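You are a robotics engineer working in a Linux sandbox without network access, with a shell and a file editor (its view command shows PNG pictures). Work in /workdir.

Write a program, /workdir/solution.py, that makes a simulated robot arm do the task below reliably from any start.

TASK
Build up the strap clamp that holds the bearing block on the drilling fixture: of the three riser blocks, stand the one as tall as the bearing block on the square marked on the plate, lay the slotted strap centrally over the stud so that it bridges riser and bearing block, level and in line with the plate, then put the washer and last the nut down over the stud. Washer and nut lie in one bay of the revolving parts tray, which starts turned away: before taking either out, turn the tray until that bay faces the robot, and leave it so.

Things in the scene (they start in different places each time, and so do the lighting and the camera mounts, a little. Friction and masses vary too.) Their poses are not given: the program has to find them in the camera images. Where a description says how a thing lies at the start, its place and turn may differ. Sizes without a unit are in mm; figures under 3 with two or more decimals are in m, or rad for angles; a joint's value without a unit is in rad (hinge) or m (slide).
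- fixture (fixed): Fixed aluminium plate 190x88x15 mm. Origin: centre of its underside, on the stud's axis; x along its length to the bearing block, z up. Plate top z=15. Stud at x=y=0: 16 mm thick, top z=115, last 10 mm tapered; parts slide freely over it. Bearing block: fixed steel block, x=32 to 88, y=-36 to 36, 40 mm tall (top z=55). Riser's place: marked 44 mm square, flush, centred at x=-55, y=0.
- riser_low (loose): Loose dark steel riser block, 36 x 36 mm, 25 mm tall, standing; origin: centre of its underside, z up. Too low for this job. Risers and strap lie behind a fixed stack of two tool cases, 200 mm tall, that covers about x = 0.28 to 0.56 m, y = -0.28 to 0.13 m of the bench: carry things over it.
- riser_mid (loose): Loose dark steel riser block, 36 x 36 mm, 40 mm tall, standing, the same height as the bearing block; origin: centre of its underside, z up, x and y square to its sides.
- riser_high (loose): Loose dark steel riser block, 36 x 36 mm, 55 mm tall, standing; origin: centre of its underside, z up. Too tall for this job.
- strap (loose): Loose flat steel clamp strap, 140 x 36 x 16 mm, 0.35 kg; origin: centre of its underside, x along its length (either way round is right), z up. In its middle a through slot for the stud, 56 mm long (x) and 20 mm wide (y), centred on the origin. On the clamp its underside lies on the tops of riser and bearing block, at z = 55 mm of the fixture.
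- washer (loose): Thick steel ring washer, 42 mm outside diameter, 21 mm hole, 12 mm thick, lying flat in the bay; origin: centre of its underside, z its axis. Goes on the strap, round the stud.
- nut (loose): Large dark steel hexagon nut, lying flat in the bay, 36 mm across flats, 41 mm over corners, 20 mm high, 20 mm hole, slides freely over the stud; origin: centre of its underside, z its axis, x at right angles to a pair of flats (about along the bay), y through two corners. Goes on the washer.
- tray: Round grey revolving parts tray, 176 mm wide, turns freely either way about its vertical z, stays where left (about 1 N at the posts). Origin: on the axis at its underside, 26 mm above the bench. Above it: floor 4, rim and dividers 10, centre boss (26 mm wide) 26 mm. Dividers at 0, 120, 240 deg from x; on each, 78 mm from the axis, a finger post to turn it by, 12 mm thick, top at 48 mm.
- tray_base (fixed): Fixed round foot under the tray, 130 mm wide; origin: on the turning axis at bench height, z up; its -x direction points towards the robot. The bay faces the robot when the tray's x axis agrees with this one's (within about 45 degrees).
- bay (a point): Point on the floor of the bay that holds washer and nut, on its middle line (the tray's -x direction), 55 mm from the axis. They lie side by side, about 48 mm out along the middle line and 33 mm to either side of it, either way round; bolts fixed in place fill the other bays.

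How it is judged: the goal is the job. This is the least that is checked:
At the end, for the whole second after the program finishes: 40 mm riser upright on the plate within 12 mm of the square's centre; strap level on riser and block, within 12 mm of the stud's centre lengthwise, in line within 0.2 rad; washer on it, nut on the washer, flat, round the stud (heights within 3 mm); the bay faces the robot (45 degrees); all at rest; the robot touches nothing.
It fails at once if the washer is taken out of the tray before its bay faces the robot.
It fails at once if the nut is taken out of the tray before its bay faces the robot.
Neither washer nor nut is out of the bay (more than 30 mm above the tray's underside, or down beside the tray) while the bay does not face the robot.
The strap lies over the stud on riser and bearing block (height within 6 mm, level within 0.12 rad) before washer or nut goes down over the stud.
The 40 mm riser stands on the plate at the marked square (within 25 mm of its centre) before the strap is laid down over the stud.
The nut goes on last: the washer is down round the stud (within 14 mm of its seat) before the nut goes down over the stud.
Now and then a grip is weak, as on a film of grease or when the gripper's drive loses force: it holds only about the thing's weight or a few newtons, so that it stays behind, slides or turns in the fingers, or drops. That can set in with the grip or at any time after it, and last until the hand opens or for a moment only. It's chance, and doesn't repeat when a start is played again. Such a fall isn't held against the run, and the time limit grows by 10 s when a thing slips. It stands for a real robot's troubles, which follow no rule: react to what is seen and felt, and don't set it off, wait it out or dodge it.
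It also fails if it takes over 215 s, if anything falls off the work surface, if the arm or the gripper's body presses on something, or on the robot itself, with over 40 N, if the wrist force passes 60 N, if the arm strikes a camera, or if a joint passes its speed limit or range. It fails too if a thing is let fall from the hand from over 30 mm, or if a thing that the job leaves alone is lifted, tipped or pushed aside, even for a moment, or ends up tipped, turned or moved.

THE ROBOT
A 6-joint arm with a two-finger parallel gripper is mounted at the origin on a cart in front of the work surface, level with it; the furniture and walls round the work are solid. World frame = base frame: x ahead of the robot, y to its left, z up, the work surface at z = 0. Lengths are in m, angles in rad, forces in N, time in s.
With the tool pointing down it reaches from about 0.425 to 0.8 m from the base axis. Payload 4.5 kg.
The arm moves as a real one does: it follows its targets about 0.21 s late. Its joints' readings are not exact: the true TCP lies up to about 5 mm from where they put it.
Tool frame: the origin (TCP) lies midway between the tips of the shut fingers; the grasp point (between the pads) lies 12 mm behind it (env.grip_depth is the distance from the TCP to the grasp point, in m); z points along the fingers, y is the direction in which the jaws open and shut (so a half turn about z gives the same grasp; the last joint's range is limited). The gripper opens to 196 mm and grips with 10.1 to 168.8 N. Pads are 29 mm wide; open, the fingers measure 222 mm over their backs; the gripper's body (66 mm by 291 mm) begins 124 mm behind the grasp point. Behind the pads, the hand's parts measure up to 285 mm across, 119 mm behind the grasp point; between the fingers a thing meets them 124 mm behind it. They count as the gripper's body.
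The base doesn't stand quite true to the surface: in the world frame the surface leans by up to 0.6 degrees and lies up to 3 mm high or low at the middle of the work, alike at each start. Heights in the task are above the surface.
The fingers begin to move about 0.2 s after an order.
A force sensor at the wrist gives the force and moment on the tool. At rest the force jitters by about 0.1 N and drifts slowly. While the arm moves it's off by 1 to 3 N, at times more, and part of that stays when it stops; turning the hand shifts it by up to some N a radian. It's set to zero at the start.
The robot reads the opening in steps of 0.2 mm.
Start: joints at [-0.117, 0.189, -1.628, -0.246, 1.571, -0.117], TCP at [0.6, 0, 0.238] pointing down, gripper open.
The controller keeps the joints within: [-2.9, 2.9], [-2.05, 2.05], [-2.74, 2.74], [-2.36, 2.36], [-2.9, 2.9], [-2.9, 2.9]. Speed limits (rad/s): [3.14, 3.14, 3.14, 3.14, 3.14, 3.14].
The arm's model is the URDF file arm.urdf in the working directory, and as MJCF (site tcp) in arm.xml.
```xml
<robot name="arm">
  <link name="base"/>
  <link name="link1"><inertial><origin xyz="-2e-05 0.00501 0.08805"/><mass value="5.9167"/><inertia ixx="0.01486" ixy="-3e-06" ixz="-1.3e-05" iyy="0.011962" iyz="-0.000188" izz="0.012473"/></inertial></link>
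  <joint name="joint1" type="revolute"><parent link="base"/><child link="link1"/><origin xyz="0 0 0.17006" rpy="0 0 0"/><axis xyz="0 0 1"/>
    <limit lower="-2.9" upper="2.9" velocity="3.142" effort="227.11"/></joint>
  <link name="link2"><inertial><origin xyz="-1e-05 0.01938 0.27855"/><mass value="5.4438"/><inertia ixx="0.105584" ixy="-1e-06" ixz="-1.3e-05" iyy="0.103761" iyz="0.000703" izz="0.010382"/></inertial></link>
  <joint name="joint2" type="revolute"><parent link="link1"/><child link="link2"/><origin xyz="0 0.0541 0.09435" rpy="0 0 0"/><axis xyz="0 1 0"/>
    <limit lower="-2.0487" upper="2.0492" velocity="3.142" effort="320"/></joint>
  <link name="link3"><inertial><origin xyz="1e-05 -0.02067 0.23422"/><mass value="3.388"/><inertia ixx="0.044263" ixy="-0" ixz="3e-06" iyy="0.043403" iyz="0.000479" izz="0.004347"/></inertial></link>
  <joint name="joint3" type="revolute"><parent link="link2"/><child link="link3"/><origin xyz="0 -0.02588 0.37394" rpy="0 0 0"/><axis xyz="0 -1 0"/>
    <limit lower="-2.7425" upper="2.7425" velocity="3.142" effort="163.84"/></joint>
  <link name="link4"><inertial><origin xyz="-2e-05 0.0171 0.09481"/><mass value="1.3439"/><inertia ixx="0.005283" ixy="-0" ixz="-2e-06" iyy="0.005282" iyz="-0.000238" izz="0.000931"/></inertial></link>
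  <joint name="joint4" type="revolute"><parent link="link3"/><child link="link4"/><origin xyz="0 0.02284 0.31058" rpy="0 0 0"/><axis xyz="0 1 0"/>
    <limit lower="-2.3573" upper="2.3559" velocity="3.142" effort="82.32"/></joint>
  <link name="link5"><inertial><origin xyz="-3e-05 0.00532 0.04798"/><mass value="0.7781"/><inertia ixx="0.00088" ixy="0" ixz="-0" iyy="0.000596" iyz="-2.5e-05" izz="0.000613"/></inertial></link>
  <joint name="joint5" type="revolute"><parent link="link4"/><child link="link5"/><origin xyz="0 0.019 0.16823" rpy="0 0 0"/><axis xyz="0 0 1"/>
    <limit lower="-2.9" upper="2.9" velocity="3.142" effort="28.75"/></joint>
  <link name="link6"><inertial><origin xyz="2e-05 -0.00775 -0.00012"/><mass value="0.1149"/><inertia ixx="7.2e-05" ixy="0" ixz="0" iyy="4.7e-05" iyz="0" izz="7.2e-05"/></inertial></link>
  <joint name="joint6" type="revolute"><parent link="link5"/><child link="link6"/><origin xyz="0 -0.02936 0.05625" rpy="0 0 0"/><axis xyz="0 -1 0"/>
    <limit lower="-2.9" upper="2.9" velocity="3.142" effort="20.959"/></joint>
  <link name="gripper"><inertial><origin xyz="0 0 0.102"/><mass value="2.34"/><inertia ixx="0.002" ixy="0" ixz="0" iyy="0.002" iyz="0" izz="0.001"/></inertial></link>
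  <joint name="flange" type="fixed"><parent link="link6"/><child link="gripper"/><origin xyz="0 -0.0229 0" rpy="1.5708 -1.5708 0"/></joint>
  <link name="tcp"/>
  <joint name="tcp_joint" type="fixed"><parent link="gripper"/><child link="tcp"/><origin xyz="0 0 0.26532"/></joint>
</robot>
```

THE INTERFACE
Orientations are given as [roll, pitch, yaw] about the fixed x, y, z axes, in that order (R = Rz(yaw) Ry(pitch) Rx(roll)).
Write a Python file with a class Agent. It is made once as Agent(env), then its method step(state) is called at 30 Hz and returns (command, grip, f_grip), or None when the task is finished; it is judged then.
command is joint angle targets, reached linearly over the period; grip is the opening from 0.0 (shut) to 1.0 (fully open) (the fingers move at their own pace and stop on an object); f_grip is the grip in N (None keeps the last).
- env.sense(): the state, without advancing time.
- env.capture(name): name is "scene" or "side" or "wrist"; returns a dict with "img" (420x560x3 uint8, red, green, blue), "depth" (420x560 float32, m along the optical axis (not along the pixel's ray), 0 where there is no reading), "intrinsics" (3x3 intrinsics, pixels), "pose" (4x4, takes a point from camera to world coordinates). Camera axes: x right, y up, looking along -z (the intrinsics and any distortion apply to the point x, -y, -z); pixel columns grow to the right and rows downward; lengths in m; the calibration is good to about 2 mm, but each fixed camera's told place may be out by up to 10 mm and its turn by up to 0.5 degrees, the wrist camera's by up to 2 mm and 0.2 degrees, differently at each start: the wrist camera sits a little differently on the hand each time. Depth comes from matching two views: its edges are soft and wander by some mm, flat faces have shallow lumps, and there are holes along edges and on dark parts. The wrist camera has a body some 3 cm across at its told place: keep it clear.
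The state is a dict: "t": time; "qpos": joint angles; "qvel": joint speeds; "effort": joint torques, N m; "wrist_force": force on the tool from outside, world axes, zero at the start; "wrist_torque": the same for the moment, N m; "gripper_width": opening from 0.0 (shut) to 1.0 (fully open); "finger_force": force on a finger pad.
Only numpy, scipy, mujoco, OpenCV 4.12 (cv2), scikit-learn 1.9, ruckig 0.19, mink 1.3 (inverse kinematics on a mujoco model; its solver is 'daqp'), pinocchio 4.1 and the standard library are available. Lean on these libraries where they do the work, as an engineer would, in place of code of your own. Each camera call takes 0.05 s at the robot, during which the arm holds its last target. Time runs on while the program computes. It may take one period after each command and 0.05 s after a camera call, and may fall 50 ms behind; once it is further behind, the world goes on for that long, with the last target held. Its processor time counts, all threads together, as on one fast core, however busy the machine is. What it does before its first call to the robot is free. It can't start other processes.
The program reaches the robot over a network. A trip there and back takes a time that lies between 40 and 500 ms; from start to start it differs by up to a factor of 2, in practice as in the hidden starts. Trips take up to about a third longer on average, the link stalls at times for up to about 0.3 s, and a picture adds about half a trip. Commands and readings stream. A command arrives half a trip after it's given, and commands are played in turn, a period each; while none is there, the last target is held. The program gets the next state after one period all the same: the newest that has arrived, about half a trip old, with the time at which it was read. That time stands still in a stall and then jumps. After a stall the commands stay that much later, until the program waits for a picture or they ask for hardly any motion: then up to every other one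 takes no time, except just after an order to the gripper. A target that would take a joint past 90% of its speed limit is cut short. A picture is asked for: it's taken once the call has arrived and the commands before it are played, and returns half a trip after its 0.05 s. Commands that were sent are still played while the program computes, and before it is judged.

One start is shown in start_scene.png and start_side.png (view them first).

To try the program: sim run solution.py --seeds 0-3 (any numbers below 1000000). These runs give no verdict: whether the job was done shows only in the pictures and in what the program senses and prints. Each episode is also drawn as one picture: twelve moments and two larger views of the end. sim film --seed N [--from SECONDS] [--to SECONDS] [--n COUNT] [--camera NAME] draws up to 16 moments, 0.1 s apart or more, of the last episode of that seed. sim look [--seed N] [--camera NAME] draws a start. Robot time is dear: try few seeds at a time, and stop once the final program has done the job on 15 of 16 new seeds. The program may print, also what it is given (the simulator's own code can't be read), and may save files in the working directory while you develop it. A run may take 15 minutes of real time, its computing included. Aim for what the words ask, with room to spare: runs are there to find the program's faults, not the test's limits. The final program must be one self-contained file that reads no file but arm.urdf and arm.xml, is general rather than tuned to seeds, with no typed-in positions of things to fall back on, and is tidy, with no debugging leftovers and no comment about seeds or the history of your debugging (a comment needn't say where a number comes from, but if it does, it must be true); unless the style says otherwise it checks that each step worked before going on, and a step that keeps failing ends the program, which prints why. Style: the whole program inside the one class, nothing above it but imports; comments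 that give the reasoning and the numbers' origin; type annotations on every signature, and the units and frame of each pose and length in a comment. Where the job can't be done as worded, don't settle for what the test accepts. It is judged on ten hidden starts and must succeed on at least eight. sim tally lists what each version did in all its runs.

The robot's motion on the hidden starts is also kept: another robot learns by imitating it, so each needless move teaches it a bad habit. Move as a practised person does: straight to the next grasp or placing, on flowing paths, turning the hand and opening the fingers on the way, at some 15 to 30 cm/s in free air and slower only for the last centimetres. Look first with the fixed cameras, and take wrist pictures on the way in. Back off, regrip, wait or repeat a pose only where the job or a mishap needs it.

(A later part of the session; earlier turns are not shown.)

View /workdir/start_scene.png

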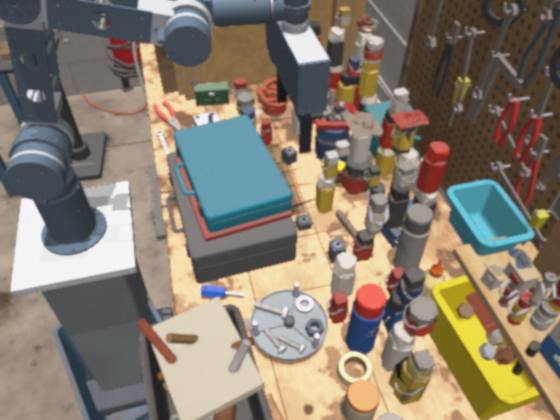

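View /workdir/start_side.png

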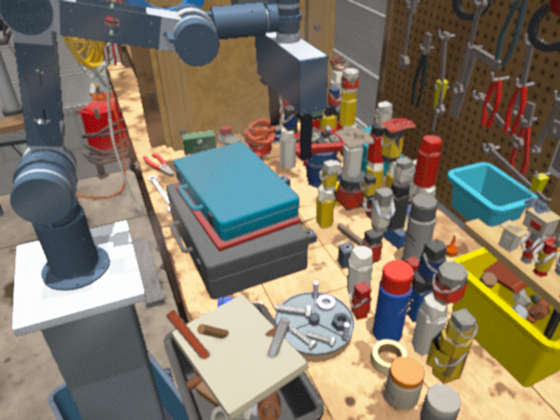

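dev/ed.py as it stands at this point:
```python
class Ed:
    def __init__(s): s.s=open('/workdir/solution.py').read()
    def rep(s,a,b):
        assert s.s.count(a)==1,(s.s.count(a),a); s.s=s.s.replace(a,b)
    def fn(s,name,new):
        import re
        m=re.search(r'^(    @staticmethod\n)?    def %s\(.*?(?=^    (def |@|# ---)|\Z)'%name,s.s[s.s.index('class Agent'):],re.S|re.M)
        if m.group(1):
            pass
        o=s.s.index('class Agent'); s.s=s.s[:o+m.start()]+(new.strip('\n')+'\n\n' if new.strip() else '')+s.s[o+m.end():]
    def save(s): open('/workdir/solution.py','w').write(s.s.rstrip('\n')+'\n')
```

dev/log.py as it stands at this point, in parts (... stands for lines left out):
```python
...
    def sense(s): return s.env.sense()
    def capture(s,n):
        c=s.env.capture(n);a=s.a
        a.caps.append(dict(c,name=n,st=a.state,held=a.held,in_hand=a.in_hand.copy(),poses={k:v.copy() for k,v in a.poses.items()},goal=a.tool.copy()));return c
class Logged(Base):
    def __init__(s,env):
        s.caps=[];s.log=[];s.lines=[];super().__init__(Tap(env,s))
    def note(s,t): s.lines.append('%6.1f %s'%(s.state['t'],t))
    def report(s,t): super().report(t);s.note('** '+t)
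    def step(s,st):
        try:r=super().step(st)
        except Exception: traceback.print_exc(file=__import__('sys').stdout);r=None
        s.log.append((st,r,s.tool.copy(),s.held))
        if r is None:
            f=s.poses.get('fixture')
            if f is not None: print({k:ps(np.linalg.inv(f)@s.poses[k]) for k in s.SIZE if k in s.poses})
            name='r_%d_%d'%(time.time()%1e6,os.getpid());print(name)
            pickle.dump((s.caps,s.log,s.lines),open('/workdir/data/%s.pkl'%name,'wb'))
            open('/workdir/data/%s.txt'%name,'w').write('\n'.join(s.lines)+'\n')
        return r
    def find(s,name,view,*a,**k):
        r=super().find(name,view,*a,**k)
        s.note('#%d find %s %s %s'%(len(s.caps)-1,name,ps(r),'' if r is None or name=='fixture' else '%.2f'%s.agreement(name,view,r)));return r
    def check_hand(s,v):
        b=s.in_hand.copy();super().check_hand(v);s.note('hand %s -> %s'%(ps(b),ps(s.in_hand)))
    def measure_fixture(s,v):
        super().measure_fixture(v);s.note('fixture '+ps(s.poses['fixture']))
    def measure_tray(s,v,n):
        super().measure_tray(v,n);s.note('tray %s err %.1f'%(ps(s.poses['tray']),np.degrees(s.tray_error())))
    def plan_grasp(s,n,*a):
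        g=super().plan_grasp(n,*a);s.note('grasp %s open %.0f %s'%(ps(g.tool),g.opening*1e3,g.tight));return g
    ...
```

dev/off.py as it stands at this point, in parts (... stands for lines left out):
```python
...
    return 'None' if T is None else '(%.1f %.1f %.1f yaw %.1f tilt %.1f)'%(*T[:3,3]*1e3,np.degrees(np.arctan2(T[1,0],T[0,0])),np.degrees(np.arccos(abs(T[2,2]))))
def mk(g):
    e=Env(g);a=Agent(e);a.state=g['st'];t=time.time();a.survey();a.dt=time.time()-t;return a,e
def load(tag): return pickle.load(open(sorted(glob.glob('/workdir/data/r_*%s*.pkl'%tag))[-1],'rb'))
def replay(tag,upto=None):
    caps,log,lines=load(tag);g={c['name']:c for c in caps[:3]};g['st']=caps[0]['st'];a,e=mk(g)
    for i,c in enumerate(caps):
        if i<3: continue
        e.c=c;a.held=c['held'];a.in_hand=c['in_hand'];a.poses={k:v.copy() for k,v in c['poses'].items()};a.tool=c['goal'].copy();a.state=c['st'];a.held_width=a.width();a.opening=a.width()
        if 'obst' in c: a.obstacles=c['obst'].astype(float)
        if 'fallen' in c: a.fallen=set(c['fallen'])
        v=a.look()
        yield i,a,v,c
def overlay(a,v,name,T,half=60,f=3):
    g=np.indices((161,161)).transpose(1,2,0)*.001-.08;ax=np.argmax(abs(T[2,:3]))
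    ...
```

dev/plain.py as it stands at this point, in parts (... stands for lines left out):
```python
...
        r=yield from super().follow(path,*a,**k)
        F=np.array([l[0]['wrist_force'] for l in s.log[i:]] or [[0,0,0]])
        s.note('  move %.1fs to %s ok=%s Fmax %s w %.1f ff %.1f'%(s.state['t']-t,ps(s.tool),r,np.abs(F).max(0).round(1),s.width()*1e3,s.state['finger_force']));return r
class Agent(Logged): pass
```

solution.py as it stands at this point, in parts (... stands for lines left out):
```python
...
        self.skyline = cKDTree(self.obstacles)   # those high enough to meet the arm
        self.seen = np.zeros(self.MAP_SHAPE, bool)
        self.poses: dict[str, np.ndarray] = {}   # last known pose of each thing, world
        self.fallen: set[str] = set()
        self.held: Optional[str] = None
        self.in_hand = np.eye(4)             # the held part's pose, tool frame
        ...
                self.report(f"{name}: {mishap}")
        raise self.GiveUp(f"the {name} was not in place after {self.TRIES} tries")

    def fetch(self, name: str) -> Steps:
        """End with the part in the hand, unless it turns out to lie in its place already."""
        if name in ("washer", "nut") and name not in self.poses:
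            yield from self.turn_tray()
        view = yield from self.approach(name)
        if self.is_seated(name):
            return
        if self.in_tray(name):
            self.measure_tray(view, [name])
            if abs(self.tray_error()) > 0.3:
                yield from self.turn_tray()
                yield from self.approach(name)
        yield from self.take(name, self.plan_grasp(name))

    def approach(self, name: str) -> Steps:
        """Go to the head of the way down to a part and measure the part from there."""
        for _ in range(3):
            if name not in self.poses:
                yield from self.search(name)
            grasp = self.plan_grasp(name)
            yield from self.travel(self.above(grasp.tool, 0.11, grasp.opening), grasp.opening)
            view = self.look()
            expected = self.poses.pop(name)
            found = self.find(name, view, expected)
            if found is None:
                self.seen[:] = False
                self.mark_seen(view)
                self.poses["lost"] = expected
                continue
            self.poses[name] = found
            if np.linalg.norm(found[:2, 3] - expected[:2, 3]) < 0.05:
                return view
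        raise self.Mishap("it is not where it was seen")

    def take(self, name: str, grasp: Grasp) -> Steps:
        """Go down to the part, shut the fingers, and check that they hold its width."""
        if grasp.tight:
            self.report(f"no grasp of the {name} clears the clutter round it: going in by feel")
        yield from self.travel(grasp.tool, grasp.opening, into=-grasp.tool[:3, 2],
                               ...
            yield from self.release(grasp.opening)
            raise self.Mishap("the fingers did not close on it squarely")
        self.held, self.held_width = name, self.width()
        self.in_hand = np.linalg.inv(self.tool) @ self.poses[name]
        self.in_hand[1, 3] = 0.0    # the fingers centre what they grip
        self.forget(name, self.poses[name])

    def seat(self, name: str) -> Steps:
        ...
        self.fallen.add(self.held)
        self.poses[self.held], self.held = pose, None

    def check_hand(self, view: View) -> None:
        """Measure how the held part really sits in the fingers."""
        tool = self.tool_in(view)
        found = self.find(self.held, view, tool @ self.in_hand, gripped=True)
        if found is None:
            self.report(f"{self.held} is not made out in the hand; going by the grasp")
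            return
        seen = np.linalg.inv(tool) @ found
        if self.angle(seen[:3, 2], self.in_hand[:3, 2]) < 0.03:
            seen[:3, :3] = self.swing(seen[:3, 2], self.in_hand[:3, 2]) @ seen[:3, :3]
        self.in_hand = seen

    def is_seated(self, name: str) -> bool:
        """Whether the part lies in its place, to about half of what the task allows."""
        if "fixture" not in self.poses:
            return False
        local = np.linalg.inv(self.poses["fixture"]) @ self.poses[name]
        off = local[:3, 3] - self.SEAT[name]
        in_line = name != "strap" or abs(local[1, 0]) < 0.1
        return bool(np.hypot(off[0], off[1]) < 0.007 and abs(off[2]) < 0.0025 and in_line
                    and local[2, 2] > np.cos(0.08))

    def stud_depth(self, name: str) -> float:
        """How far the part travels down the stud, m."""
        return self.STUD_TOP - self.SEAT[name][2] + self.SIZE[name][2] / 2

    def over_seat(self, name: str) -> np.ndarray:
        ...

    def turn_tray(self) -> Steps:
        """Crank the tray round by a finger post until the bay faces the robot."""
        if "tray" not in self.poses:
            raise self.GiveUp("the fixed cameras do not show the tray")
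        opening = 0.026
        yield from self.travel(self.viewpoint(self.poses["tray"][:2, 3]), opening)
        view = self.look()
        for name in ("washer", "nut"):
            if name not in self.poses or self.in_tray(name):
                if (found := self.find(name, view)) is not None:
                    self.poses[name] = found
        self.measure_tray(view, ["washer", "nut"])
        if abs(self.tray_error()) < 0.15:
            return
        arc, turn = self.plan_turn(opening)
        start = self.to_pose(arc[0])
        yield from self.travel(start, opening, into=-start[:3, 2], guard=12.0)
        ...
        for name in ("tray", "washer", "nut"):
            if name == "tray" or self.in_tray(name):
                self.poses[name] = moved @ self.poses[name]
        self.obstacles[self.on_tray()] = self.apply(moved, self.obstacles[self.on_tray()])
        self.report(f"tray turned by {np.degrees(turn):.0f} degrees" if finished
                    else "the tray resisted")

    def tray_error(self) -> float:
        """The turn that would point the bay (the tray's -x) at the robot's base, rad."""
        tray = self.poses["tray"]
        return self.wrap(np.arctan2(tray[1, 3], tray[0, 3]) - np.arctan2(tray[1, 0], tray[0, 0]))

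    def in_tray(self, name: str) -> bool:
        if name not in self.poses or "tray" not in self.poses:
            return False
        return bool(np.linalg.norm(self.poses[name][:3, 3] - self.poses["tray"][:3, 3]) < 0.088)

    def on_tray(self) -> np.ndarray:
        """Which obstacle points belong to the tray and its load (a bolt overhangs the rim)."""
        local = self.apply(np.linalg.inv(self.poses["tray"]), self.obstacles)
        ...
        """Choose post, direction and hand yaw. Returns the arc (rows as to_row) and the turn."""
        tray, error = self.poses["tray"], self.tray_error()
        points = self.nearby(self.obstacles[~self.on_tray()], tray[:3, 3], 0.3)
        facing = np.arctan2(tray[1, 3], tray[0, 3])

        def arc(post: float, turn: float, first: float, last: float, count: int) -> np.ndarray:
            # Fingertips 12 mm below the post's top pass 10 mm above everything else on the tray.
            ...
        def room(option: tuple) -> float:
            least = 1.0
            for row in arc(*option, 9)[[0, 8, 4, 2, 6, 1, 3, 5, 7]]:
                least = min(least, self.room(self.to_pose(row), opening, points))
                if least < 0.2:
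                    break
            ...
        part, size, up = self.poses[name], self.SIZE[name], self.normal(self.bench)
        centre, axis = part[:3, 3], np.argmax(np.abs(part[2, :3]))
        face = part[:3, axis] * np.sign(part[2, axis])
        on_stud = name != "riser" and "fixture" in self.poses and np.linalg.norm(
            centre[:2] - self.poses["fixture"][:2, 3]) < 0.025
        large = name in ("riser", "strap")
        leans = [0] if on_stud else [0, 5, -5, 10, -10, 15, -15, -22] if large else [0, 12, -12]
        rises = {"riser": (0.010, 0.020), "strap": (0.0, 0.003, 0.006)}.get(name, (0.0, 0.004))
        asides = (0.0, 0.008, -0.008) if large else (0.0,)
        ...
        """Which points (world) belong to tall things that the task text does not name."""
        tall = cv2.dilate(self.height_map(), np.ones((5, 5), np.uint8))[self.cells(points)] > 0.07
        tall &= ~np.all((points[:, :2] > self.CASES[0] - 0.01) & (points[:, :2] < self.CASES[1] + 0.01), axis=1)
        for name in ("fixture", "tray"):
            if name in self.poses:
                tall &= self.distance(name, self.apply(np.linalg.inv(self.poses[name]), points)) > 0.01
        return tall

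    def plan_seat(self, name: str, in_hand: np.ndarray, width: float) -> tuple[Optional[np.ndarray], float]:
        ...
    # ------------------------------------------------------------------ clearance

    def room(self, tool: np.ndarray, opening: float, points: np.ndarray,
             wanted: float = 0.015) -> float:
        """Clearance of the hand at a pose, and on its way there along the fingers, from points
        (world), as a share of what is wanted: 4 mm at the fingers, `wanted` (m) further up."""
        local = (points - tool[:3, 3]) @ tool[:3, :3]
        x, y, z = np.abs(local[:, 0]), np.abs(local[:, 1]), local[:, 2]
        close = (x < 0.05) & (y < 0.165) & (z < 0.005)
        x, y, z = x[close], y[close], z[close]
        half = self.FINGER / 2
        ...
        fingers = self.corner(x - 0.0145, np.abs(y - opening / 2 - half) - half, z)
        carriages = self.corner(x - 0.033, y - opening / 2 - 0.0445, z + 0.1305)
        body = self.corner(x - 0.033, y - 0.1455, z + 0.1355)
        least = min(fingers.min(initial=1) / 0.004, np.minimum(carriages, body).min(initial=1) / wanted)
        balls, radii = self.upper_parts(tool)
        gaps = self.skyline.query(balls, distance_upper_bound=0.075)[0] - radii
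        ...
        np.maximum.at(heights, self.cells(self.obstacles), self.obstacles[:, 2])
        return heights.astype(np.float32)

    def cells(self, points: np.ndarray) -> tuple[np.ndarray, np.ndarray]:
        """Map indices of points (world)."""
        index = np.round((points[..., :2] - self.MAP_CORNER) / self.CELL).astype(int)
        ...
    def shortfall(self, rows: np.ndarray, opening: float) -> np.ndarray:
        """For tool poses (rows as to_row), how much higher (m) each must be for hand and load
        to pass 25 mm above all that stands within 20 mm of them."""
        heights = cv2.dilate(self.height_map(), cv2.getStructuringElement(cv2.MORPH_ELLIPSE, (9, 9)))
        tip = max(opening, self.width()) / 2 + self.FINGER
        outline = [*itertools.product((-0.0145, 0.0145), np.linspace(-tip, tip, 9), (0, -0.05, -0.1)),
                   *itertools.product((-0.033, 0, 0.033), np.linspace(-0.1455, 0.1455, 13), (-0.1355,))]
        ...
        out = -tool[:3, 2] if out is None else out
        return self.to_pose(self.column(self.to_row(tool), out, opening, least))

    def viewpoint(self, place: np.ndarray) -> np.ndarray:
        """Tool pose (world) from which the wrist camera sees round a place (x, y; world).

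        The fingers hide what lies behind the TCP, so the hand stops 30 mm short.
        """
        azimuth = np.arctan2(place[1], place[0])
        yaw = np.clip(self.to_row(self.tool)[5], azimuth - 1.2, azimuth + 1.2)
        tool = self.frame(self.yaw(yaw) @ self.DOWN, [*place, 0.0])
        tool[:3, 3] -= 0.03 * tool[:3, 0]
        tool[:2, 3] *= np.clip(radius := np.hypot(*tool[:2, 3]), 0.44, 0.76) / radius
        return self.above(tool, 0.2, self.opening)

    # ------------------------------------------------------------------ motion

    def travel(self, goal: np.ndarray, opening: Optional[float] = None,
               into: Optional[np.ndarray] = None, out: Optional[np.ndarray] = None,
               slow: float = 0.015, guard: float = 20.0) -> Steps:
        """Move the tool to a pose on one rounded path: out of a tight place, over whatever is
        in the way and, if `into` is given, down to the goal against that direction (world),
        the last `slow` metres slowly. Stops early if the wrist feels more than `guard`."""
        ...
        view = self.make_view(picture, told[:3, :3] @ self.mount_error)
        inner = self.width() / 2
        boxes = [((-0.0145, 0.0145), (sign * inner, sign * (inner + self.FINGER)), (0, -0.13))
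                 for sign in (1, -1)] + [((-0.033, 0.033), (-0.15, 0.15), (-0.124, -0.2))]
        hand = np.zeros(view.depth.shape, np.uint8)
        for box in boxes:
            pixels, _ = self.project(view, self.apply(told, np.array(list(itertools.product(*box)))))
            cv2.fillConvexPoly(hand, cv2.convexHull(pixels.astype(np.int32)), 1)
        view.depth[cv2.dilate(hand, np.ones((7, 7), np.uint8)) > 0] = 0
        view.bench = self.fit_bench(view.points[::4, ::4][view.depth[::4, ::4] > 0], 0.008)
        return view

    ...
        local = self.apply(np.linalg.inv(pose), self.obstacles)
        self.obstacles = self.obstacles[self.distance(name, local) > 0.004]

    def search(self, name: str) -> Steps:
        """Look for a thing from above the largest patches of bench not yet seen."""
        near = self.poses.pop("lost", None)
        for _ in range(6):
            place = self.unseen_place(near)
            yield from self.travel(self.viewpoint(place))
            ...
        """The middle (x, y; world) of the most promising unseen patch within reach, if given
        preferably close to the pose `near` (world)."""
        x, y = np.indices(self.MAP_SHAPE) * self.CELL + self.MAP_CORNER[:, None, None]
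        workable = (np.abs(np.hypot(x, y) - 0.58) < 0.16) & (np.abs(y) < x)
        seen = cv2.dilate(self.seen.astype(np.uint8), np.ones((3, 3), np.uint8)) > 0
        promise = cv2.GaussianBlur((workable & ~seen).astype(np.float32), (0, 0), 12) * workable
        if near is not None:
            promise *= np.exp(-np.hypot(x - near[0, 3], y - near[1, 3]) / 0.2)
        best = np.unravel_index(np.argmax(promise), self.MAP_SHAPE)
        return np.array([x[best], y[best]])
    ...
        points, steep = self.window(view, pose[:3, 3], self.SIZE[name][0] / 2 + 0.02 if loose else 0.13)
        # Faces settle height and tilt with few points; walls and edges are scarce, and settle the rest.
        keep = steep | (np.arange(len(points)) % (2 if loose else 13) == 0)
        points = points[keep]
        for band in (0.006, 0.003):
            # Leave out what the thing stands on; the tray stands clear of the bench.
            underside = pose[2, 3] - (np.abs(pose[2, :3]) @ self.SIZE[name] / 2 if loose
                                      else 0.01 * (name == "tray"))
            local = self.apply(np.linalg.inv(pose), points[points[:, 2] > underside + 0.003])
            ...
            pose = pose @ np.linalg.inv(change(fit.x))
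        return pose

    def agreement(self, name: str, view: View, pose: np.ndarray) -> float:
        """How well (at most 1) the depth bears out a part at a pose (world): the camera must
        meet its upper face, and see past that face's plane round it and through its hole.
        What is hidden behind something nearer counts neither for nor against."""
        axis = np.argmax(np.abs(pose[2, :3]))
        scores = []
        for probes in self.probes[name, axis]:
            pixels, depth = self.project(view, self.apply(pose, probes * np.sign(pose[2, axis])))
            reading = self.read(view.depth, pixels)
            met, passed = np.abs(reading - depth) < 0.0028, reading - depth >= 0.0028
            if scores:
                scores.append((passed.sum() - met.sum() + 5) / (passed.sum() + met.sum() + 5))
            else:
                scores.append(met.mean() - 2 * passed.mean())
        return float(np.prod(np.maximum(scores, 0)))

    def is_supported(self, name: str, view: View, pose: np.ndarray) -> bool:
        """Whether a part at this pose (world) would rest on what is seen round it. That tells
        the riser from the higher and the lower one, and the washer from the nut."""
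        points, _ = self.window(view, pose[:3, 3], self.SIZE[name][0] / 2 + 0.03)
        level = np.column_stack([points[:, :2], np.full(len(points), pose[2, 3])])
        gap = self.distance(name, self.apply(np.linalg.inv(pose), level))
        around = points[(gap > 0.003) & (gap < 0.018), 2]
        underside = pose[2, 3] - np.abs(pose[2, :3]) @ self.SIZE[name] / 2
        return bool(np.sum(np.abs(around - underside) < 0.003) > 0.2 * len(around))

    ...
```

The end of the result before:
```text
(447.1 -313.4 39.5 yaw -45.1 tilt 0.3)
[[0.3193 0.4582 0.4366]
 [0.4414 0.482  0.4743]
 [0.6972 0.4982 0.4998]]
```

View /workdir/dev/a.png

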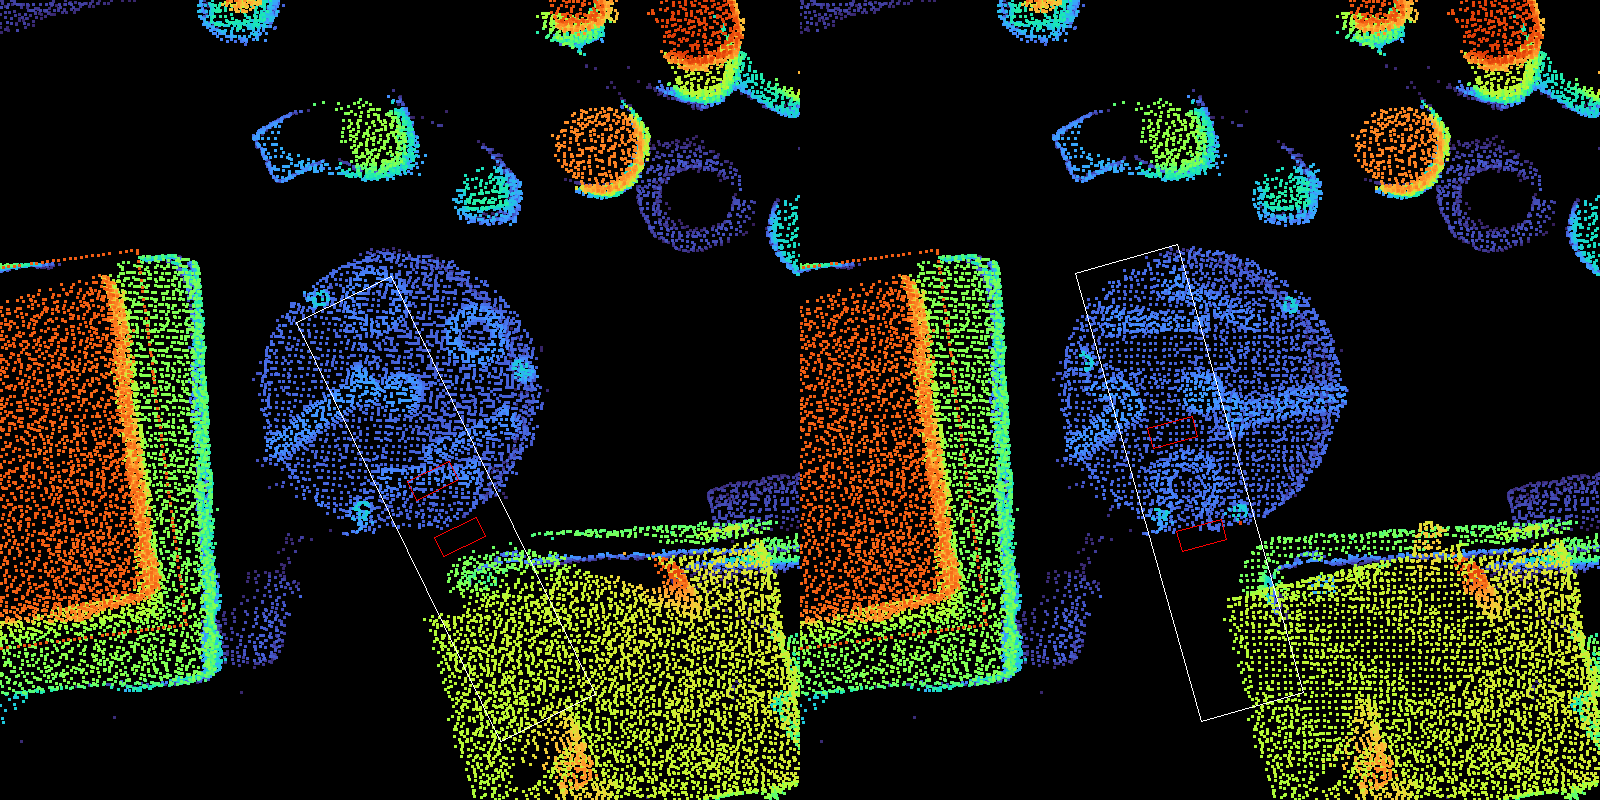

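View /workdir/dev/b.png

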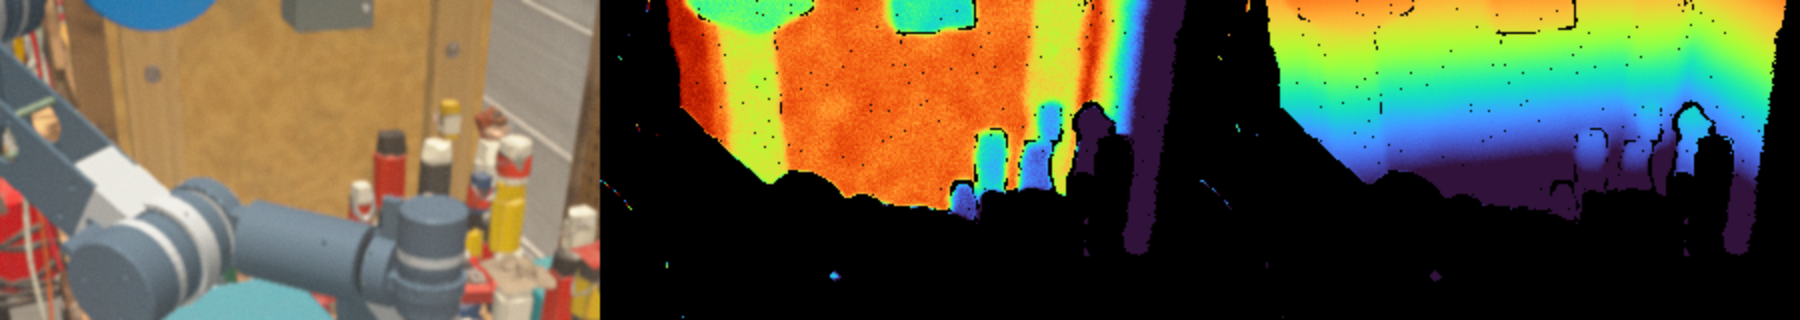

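```bash
cd /workdir/dev; python - <<'E'
from ed import Ed
e=Ed()
# hand mask
e.rep('''[((-0.033, 0.033), (-0.15, 0.15), (-0.124, -0.2))]''','''[((-0.028, 0.028), (-0.15, 0.15), (-0.127, -0.2))]''')
e.rep('''        view.depth[cv2.dilate(hand, np.ones((7, 7), np.uint8)) > 0] = 0
''','''        hand = cv2.dilate(hand, np.ones((7, 7), np.uint8)) > 0
        if self.held:    # the part hides some of the pads
            _, y, z = self.apply(np.linalg.inv(told), view.points[hand]).T
            hand[hand] = (np.abs(y) > inner - 0.002) | (z < -0.05) | (z > 0.03)
        view.depth[hand] = 0
''')
e.fn('agreement','''
    def agreement(self, name: str, view: View, pose: np.ndarray) -> float:
        """How well (at most 1) the depth bears out a part at a pose (world): the camera must
        meet its upper face, and see past that face's plane round it and through its hole.
        Hidden test points count neither for nor against, as long as most of the face shows."""
        axis = np.argmax(np.abs(pose[2, :3]))
        scores = []
        for probes in self.probes[name, axis][:2 if self.on_stud(pose) else 3]:
            pixels, depth = self.project(view, self.apply(pose, probes * np.sign(pose[2, axis])))
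            reading = self.read(view.depth, pixels)
            met, passed = np.sum(np.abs(reading - depth) < 0.0028), np.sum(reading - depth >= 0.0028)
            if scores:
                scores.append((passed - met + 10) / (passed + met + 10))
            else:
                scores.append((met - 2 * passed) / max(met + passed, 0.75 * len(probes)))
        return float(np.prod(np.maximum(scores, 0)))

    def on_stud(self, pose: np.ndarray) -> bool:
        """Whether a part at this pose (world) is round the stud."""
        if "fixture" not in self.poses:
            return False
        x, y, z = self.apply(np.linalg.inv(self.poses["fixture"]), pose[:3, 3])
        return bool(np.hypot(x, y) < 0.024 and z < self.STUD_TOP + 0.005)
''')
e.rep('''        on_stud = name != "riser" and "fixture" in self.poses and np.linalg.norm(
            centre[:2] - self.poses["fixture"][:2, 3]) < 0.025
''','''        on_stud = self.on_stud(part)    # then it must come off straight upwards
''')
e.rep('''        points = points[keep]
''','''        points = points[keep]
        if loose and self.on_stud(pose):
            points = points[np.hypot(*self.apply(np.linalg.inv(self.poses["fixture"]), points).T[:2]) > 0.0105]
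''')
e.rep('[0, 12, -12]','[0, 10, -10, 20, -20, 28, -28]')
e.fn('check_hand','''
    def check_hand(self, view: View) -> None:
        """Measure how the held part really sits in the fingers."""
        tool = self.tool_in(view)
        found = self.find(self.held, view, tool @ self.in_hand, gripped=True)
        if found is None:
            self.report(f"{self.held} is not made out in the hand; going by the grasp")
            return
        seen = np.linalg.inv(tool) @ found
        seen[1, 3] = 0.0    # the fingers centre what they grip
        if (self.angle(seen[:3, 2], self.in_hand[:3, 2]) < 0.04
                and np.linalg.norm(seen[:3, 3] - self.in_hand[:3, 3]) < 0.0015):
            # It has not moved: the two measurements together are better than either.
            self.in_hand[0, 3] = (self.in_hand[0, 3] + seen[0, 3]) / 2
            self.in_hand[2, 3] = seen[2, 3]
        else:
            self.in_hand = self.squared(seen)

    def squared(self, in_hand: np.ndarray) -> np.ndarray:
        """The held part's pose (tool frame) as flat pads leave it: centred and square to them."""
        lines = np.array([line for line, _ in self.jaw_lines(self.held)]) @ in_hand[:3, :3].T
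        line = lines[np.argmax(np.abs(lines[:, 1]))]
        turn = self.swing(line * np.sign(line[1]), np.eye(3)[1])
        return self.frame(turn @ in_hand[:3, :3], in_hand[:3, 3] * (1, 0, 1))
''')
e.rep('''        seen = np.linalg.inv(tool) @ found
        seen[1, 3] = 0.0    # the fingers centre what they grip
''','''        seen = self.squared(np.linalg.inv(tool) @ found)
''')
e.rep('self.in_hand = self.squared(seen)','self.in_hand = seen')
e.rep('''        self.in_hand = np.linalg.inv(self.tool) @ self.poses[name]
        self.in_hand[1, 3] = 0.0    # the fingers centre what they grip
''','''        self.in_hand = self.squared(np.linalg.inv(self.tool) @ self.poses[name])
''')
# walls
e.rep('''        heights = cv2.dilate(self.height_map(), cv2.getStructuringElement(cv2.MORPH_ELLIPSE, (9, 9)))
''','''        heights = self.height_map()
        heights[self.wall_distance(heights) < 0.03] = 0    # to be kept away from, not flown over
        heights = cv2.dilate(heights, cv2.getStructuringElement(cv2.MORPH_ELLIPSE, (9, 9)))
''')
e.rep('''    def cells(''','''    def wall_distance(self, heights: np.ndarray) -> np.ndarray:
        """Each map cell's distance (m) from the walls: whatever stands well above the cases."""
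        return cv2.distanceTransform((heights < 0.28).astype(np.uint8), cv2.DIST_L2, 5) * self.CELL

    def cells(''')
e.rep('''        workable = (np.abs(np.hypot(x, y) - 0.58) < 0.16) & (np.abs(y) < x)
''','''        # Things hang on the walls above what the cameras show, so keep well away from them.
        workable = ((np.abs(np.hypot(x, y) - 0.58) < 0.16) & (np.abs(y) < x)
                    & (self.wall_distance(self.height_map()) > 0.12))
''')
e.rep('''(0, 0), 12) * workable
''','''(0, 0), 12)
        promise *= workable & (self.wall_distance(self.height_map()) > 0.2)
''')
e.fn('viewpoint','''
    def viewpoint(self, place: np.ndarray) -> np.ndarray:
        """Tool pose (world) from which the wrist camera sees round a place (x, y; world).

        The hand is turned already so that its body could be lowered there. The fingers hide
        what lies behind the TCP, so it stops 30 mm short, if possible on the side it comes from.
        """
        azimuth, now = np.arctan2(place[1], place[0]), self.to_row(self.tool)
        points = self.nearby(self.obstacles[self.obstacles[:, 2] > 0.15], place, 0.2)
        heading = np.arctan2(*(place - now[:2])[::-1])
        options = [(0.07 * abs(yaw - now[5]) + 0.05 * (1 - np.cos(yaw - heading)),
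                    self.frame(self.yaw(yaw) @ self.DOWN, [*place, 0.03]))
                   for yaw in azimuth + np.radians(np.arange(-120, 121, 15))]
        tool, _ = self.choose(options, lambda tool: max(self.room(tool, 0.0, points, 0.05), 0))
        tool[:3, 3] -= 0.03 * tool[:3, 0]
        tool[:2, 3] *= np.clip(radius := np.hypot(*tool[:2, 3]), 0.44, 0.76) / radius
        return self.above(tool, 0.17, self.opening)
''')
# room with finger margin
e.rep('''             wanted: float = 0.015) -> float:''','''             wanted: float = 0.015, at_fingers: float = 0.004) -> float:''')
e.rep('''as a share of what is wanted: 4 mm at the fingers, `wanted` (m) further up."""''','''as a share, at most 1, of what is `wanted` at its body and `at_fingers` (m)."""''')
e.rep('''        close = (x < 0.05) & (y < 0.165) & (z < 0.005)''','''        close = (x < 0.033 + wanted) & (y < 0.1455 + wanted) & (z < at_fingers)''')
e.rep('fingers.min(initial=1) / 0.004,','fingers.min(initial=1) / at_fingers,')
e.rep('''self.room(self.to_pose(row), opening, points))''','''self.room(self.to_pose(row), opening, points, 0.02, 0.015))''')
e.rep('''        facing = np.arctan2(tray[1, 3], tray[0, 3])
''','''        # Only tall things can meet the body, and only near ones the fingers.
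        points = points[points[:, 2] > np.where(np.hypot(*(points[:, :2] - tray[:2, 3]).T) < 0.125, 0.04, 0.17)]
        facing = np.arctan2(tray[1, 3], tray[0, 3])
''')
e.rep('''        opening = 0.026
''','''        opening = 0.022
''')
e.fn('tray_error','''
    def tray_error(self) -> float:
        """The turn (rad) that would make the bay, the tray's -x, face the robot.

        Seen from the tray, the robot's base and the robot's side of the bench (-x) lie some
        40 degrees apart. Midway between them the bay faces both, and the hand's body, which
        lies along the bay to grip the nut, clears the cases.
        """
        tray = self.poses["tray"]
        return self.wrap(np.arctan2(tray[1, 3], tray[0, 3]) / 2 - np.arctan2(tray[1, 0], tray[0, 0]))
''')
e.rep('''        for name in ("fixture", "tray"):
            if name in self.poses:
                tall &= self.distance(name, self.apply(np.linalg.inv(self.poses[name]), points)) > 0.01
        return tall''','''        for name in self.poses.keys() & {"fixture", "tray"}:
            tall &= np.hypot(*(points[:, :2] - self.poses[name][:2, 3]).T) > 0.11
        return tall''')
e.fn('fetch','''
    def fetch(self, name: str) -> Steps:
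        """End with the part in the hand, unless it turns out to lie in its place already."""
        if name == "washer" and not self.tray_turned:
            yield from self.turn_tray()
        for _ in range(3):
            view = yield from self.approach(name)
            if self.is_seated(name):
                return
            if self.in_tray(name):
                self.measure_tray(view, [name])
            if not self.in_tray(name) or abs(self.tray_error()) < 0.2:
                yield from self.take(name, self.plan_grasp(name))
                return
            self.report("the bay does not face the robot yet")
            yield from self.turn_tray()
        raise self.GiveUp("the tray will not turn its bay to the robot")
''')
e.fn('approach','''
    def approach(self, name: str) -> Steps:
        """Go to the head of the way down to a part and measure the part from there.
        Returns the picture."""
        expected = self.poses.get(name)
        for _ in range(3):
            if name not in self.poses:
                yield from self.search(name, expected)
            try:
                grasp = self.plan_grasp(name)
                goal, opening = self.above(grasp.tool, 0.11, grasp.opening), grasp.opening
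            except self.Mishap:    # a closer look may show a way
                goal, opening = self.viewpoint(self.poses[name][:2, 3]), None
            yield from self.travel(goal, opening)
            self.seen[:] = False
            view = self.look()
            expected = self.poses.pop(name)
            if (found := self.find(name, view, expected)) is not None:
                self.poses[name] = found
                if np.linalg.norm(found[:2, 3] - expected[:2, 3]) < 0.05:
                    return view
        raise self.Mishap("it is not where it was seen")
''')
e.rep('''            self.seen[:] = False
            view = self.look()
            expected = self.poses.pop(name)
            if (found := self.find(name, view, expected)) is not None:
                self.poses[name] = found
                if np.linalg.norm(found[:2, 3] - expected[:2, 3]) < 0.05:
                    return view
''','''            view = self.look()
            expected = self.poses.pop(name)
            if (found := self.find(name, view, expected)) is None:
                self.seen[:] = False    # it may be anywhere but in this picture
                self.mark_seen(view)
                continue
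            self.poses[name] = found
            if np.linalg.norm(found[:2, 3] - expected[:2, 3]) < 0.05:
                return view
''')
e.rep('''    def search(self, name: str) -> Steps:
        """Look for a thing from above the largest patches of bench not yet seen."""
        near = self.poses.pop("lost", None)
''','''    def search(self, name: str, near: Optional[np.ndarray] = None) -> Steps:
        """Look for a thing from above the largest patches of bench not yet seen, first round
        the pose `near` (world), if given."""
''')
e.rep('''        self.fallen: set''','''        self.tray_turned = False
        self.fallen: set''')
e.rep('''        if abs(self.tray_error()) < 0.15:
            return
''','''        for name, other in itertools.permutations(("washer", "nut")):
            if name not in self.poses and self.in_tray(other):
                # Hidden by the hand: it lies across the bay's middle line from the other.
                tray = self.poses["tray"]
                place = self.apply(np.linalg.inv(tray), self.poses[other][:3, 3]) * (1, -1, 1)
                place[2] = 0.004 + self.SIZE[name][2] / 2
                self.poses[name] = tray @ self.frame(np.eye(3), place)
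        self.tray_turned = True
        if abs(self.tray_error()) < 0.15:
            return
''')
e.rep('''        self.obstacles[self.on_tray()] = self.apply(moved, self.obstacles[self.on_tray()])
''','''        load = self.on_tray()
        self.obstacles[load] = self.apply(moved, self.obstacles[load])
''')
e.rep('''        self.tray_turned = True
        if abs(self.tray_error()) < 0.15:
            return
''','''        self.tray_turned = abs(self.tray_error()) < 0.15
        if self.tray_turned:
            return
''')
e.rep('''        self.report(f"tray turned''','''        self.tray_turned = True
        self.report(f"tray turned''')
e.rep('''        if "tray" not in self.poses:
            raise self.GiveUp("the fixed cameras do not show the tray")
        opening''','''        opening''')
e.save()
s=open('log.py').read()
s=s.replace("goal=a.tool.copy()));return c","goal=a.tool.copy(),fallen=set(a.fallen)));a.dump(('cap',a.caps[-1]));return c")
s=s.replace("s.caps=[];","s.tag='r_%d_%d'%(time.time()%1e6,os.getpid());s.f=open('/workdir/data/%s.pkl'%s.tag,'wb');s.tf=open('/workdir/data/%s.txt'%s.tag,'w');print(s.tag);s.caps=[];")
s=s.replace("def note(s,t): s.lines.append('%6.1f %s'%(s.state['t'],t))","def note(s,t): s.tf.write('%6.1f %s\\n'%(s.state['t'],t));s.tf.flush()\n    def dump(s,o): pickle.dump(o,s.f);s.f.flush()")
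s=s.replace("s.log.append((st,r,s.tool.copy(),s.held))","s.log.append((st,r,s.tool.copy(),s.held));s.dump(('log',s.log[-1]))")
s='\n'.join(l for l in s.split('\n') if "name='r_" not in l and 'pickle.dump((s.caps' not in l and "%name,'w')" not in l)
open('log.py','w').write(s)
open('u.py','a').write('''
def load(tag):
    f=open(sorted(glob.glob('/workdir/data/r_*%s*.pkl'%tag))[-1],'rb');caps=[];log=[]
    while True:
        try:o=pickle.load(f)
        except Exception:break
        if len(o)==3:return o
        (caps if o[0]=='cap' else log).append(o[1])
    return caps,log,None
''')
s=open('off.py').read();open('off.py','w').write('\n'.join(l for l in s.split('\n') if not l.startswith('def load')))
s=open('caps.py').read().split('\n');s[2]='caps,log,lines=load(sys.argv[1])';open('caps.py','w').write('\n'.join(s))
E
(cat log.py; echo "class Agent(Logged): pass") > plain.py
cat > t7.py <<'E'
from off import *
for i,a,v,c in replay('1615'):
    n={3:'riser',4:'riser',5:'riser',7:'strap',8:'strap',10:'washer',11:'washer',12:'washer',9:'nut'}.get(i)
    if n:
        ex=a.tool_in(v)@a.in_hand if a.held else a.poses.get(n)
        T=a.find(n,v,ex,gripped=bool(a.held));print(i,n,ps(np.linalg.inv(a.tool_in(v))@T if a.held else T),a.agreement(n,v,T))
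a.held=None
rest=a.obstacles[~a.on_tray()]
print('view',ps(a.viewpoint(np.array([.48,-.385]))))
loads=[]
for g in starts()[6:]:
    b,e=mk(g);W=[c for c in g['all'] if c['name']=='wrist']
    for i in (5,7,6):
        e.c=W[i];v=b.look()
        for n in ('washer','nut'):
            f=b.find(n,v)
            if f is not None:b.poses[n]=f
    b.measure_tray(v,['washer','nut']);I=np.linalg.inv(b.poses['tray'])
    loads.append((b.apply(I,b.obstacles[b.on_tray()]),{n:I@b.poses[n] for n in ('washer','nut')}));print({n:ps(t) for n,t in loads[-1][1].items()})
for x,y in itertools.product((.467,.485,.505),(-.36,-.385,-.41)):
    o=[]
    for yaw in (90,120,150,180,210):
        T=a.frame(a.yaw(np.radians(yaw)),(x,y,.026));a.poses['tray']=T;a.obstacles=rest;a.tool=a.viewpoint(np.array([x,y]));a.tool=a.frame(a.yaw(-1.2)@a.DOWN,(x,y,.2));t=time.time()
        ch=a.choose;R=[]
        a.choose=lambda *k:(R.append(ch(*k)),R[-1])[1]
        try:arc,turn=a.plan_turn(.022);o.append('%d:r%.1f y%d>%d %.1fs'%(np.degrees(turn),R[-1][1],*np.degrees(arc[[0,-1],5]),time.time()-t))
        except Exception as ex:o.append('NONE')
        del a.choose
    print(x,y,o);o=[]
    for P,L in loads:
        T=a.frame(a.yaw(np.arctan2(y,x)/2),(x,y,.026));a.poses['tray']=T;a.obstacles=np.vstack([rest,a.apply(T,P)])
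        for n in L:
            a.poses[n]=T@L[n];R=[];a.choose=lambda *k:(R.append(ch(*k)),R[-1])[1]
            try:g=a.plan_grasp(n);r=a.to_row(g.tool);o.append('%s r%.1f y%d l%d'%(n[0],R[-1][1],np.degrees(r[5]),np.degrees(np.hypot(r[3],r[4]))))
            except Exception as ex:o.append(n[0]+' NONE')
            del a.choose
    print('      ',o)
E
python t7.py
```

```text
3 riser (642.4 14.3 21.0 yaw 82.9 tilt 0.4) 0.9772727272727273
4 riser (1.3 -2.1 -4.8 yaw -90.2 tilt 9.8) 1.0
5 riser (437.5 241.4 36.5 yaw -8.0 tilt 0.2) 0.9782608695652174
7 strap (0.2 -0.8 3.3 yaw -89.7 tilt 10.1) 1.0
8 strap (444.7 295.7 64.0 yaw 84.3 tilt 0.3) 0.9370629370629371
9 nut (500.3 -417.8 38.4 yaw 154.8 tilt 0.8) 0.9196428571428571
10 washer (407.5 -362.0 34.8 yaw 172.8 tilt 0.7) 0.9830508474576272
11 washer (-0.1 -0.7 1.3 yaw 105.0 tilt 0.3) 0.7727272727272727
12 washer (443.9 295.5 78.2 yaw 98.9 tilt 0.2) 0.88
view (452.5 -372.9 265.0 yaw -23.7 tilt nan)
{'washer': '(-48.5 -33.8 8.7 yaw -73.0 tilt 0.2)', 'nut': '(-49.3 33.0 12.5 yaw -66.9 tilt 0.2)'}
{'washer': '(-47.6 32.3 8.0 yaw -26.3 tilt 0.3)', 'nut': '(-47.9 -34.2 13.9 yaw -64.5 tilt 0.3)'}
{'washer': '(-48.6 33.7 7.9 yaw 11.4 tilt 0.4)', 'nut': '(-49.0 -34.0 13.2 yaw -74.5 tilt 0.4)'}
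{'washer': '(-47.6 -34.3 8.6 yaw -46.1 tilt 0.2)', 'nut': '(-47.9 32.2 12.9 yaw -7.3 tilt 0.2)'}
0.467 -0.36 ['-108:r0.2 y-67>-67 0.2s', '-138:r0.1 y-82>-117 0.2s', '-168:r0.1 y-82>-117 0.2s', 'NONE', '131:r0.3 y-142>-73 0.2s']
       ['w NONE', 'n r-3.0 y-55 l27', 'w r0.8 y-105 l0', 'n NONE', 'w r1.0 y-97 l0', 'n r0.8 y-63 l19', 'w NONE', 'n NONE']
0.467 -0.385 ['-109:r0.4 y-84>-84 0.2s', '-139:r0.3 y-69>-138 0.2s', '-169:r0.2 y-69>-69 0.1s', '160:r0.2 y20>20 0.1s', '130:r0.3 y-144>-75 0.2s']
       ['w NONE', 'n r0.3 y-56 l27', 'w NONE', 'n r0.5 y-54 l9', 'w r-2.9 y-98 l0', 'n r0.5 y-64 l9', 'w NONE', 'n NONE']
0.467 -0.41 ['-110:r0.3 y-101>-101 0.2s', '-140:r0.2 y-71>-105 0.2s', '-170:r0.2 y-56>-125 0.2s', '159:r0.3 y3>72 0.2s', '129:r0.3 y-146>-111 0.2s']
       ['w NONE', 'n r-0.6 y-57 l27', 'w NONE', 'n r0.4 y-115 l28', 'w NONE', 'n r0.6 y-65 l9', 'w NONE', 'n r0.3 y-117 l10']
0.485 -0.36 ['-108:r0.4 y-66>-135 0.2s', '-138:r0.3 y-81>-115 0.2s', '-168:r0.2 y-81>-115 0.2s', '161:r0.0 y-141>-141 0.2s', '131:r0.1 y-126>-126 0.2s']
       ['w NONE', 'n r0.3 y-55 l27', 'w r0.6 y-104 l0', 'n NONE', 'w r1.0 y-96 l0', 'n r0.9 y-62 l20', 'w NONE', 'n NONE']
0.485 -0.385 ['-109:r0.1 y-23>-92 0.1s', '-139:r0.2 y-128>-128 0.2s', '190:r0.2 y-128>-94 0.2s', '160:r0.2 y-98>-98 0.2s', '130:r0.0 y-68>-34 0.1s']
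       ['w NONE', 'n r0.3 y-56 l27', 'w r-2.8 y-105 l0', 'n r0.4 y-113 l19', 'w r0.4 y-112 l0', 'n r1.0 y-63 l9', 'w NONE', 'n r-2.8 y-116 l0']
0.485 -0.41 ['-110:r0.2 y-70>-70 0.1s', '-140:r0.1 y-85>-85 0.1s', 'NONE', '159:r0.2 y-100>-65 0.2s', '129:r0.2 y-70>-70 0.1s']
       ['w r0.6 y-63 l0', 'n r0.5 y-116 l10', 'w NONE', 'n r1.0 y-114 l19', 'w NONE', 'n r0.7 y-64 l0', 'w r0.8 y-66 l0', 'n r0.5 y-117 l10']
0.505 -0.36 ['-107:r0.1 y-65>-65 0.2s', '-137:r0.1 y-65>-65 0.2s', '-167:r0.1 y-65>-65 0.2s', '162:r0.2 y-95>-95 0.2s', '132:r0.1 y-50>-50 0.1s']
       ['w NONE', 'n r0.3 y-54 l27', 'w r0.8 y-104 l0', 'n r0.5 y-52 l9', 'w r1.0 y-96 l0', 'n r0.4 y-62 l9', 'w NONE', 'n NONE']
0.505 -0.385 ['-108:r0.1 y-82>-82 0.1s', 'NONE', '-168:r0.2 y-37>-37 0.2s', '161:r0.2 y-112>-77 0.2s', '131:r0.1 y-82>-82 0.1s']
       ['w NONE', 'n r0.8 y-115 l0', 'w r0.5 y-104 l0', 'n r0.8 y-113 l20', 'w r0.8 y-112 l0', 'n r0.8 y-63 l9', 'w NONE', 'n r0.8 y-115 l0']
0.505 -0.41 ['NONE', '-139:r0.0 y-99>-99 0.1s', '-169:r0.2 y-69>-69 0.2s', '160:r0.2 y-54>-54 0.2s', '130:r0.1 y-99>-30 0.1s']
       ['w r0.8 y-62 l0', 'n r0.7 y-116 l10', 'w r-2.9 y-150 l0', 'n r1.0 y-114 l19', 'w r-3.0 y-143 l0', 'n r1.0 y-63 l0', 'w r1.0 y-65 l0', 'n r0.8 y-116 l10']
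/workdir/dev/off.py:13: RuntimeWarning: invalid value encountered in arccos
  return 'None' if T is None else '(%.1f %.1f %.1f yaw %.1f tilt %.1f)'%(*T[:3,3]*1e3,np.degrees(np.arctan2(T[1,0],T[0,0])),np.degrees(np.arccos(abs(T[2,2]))))
```

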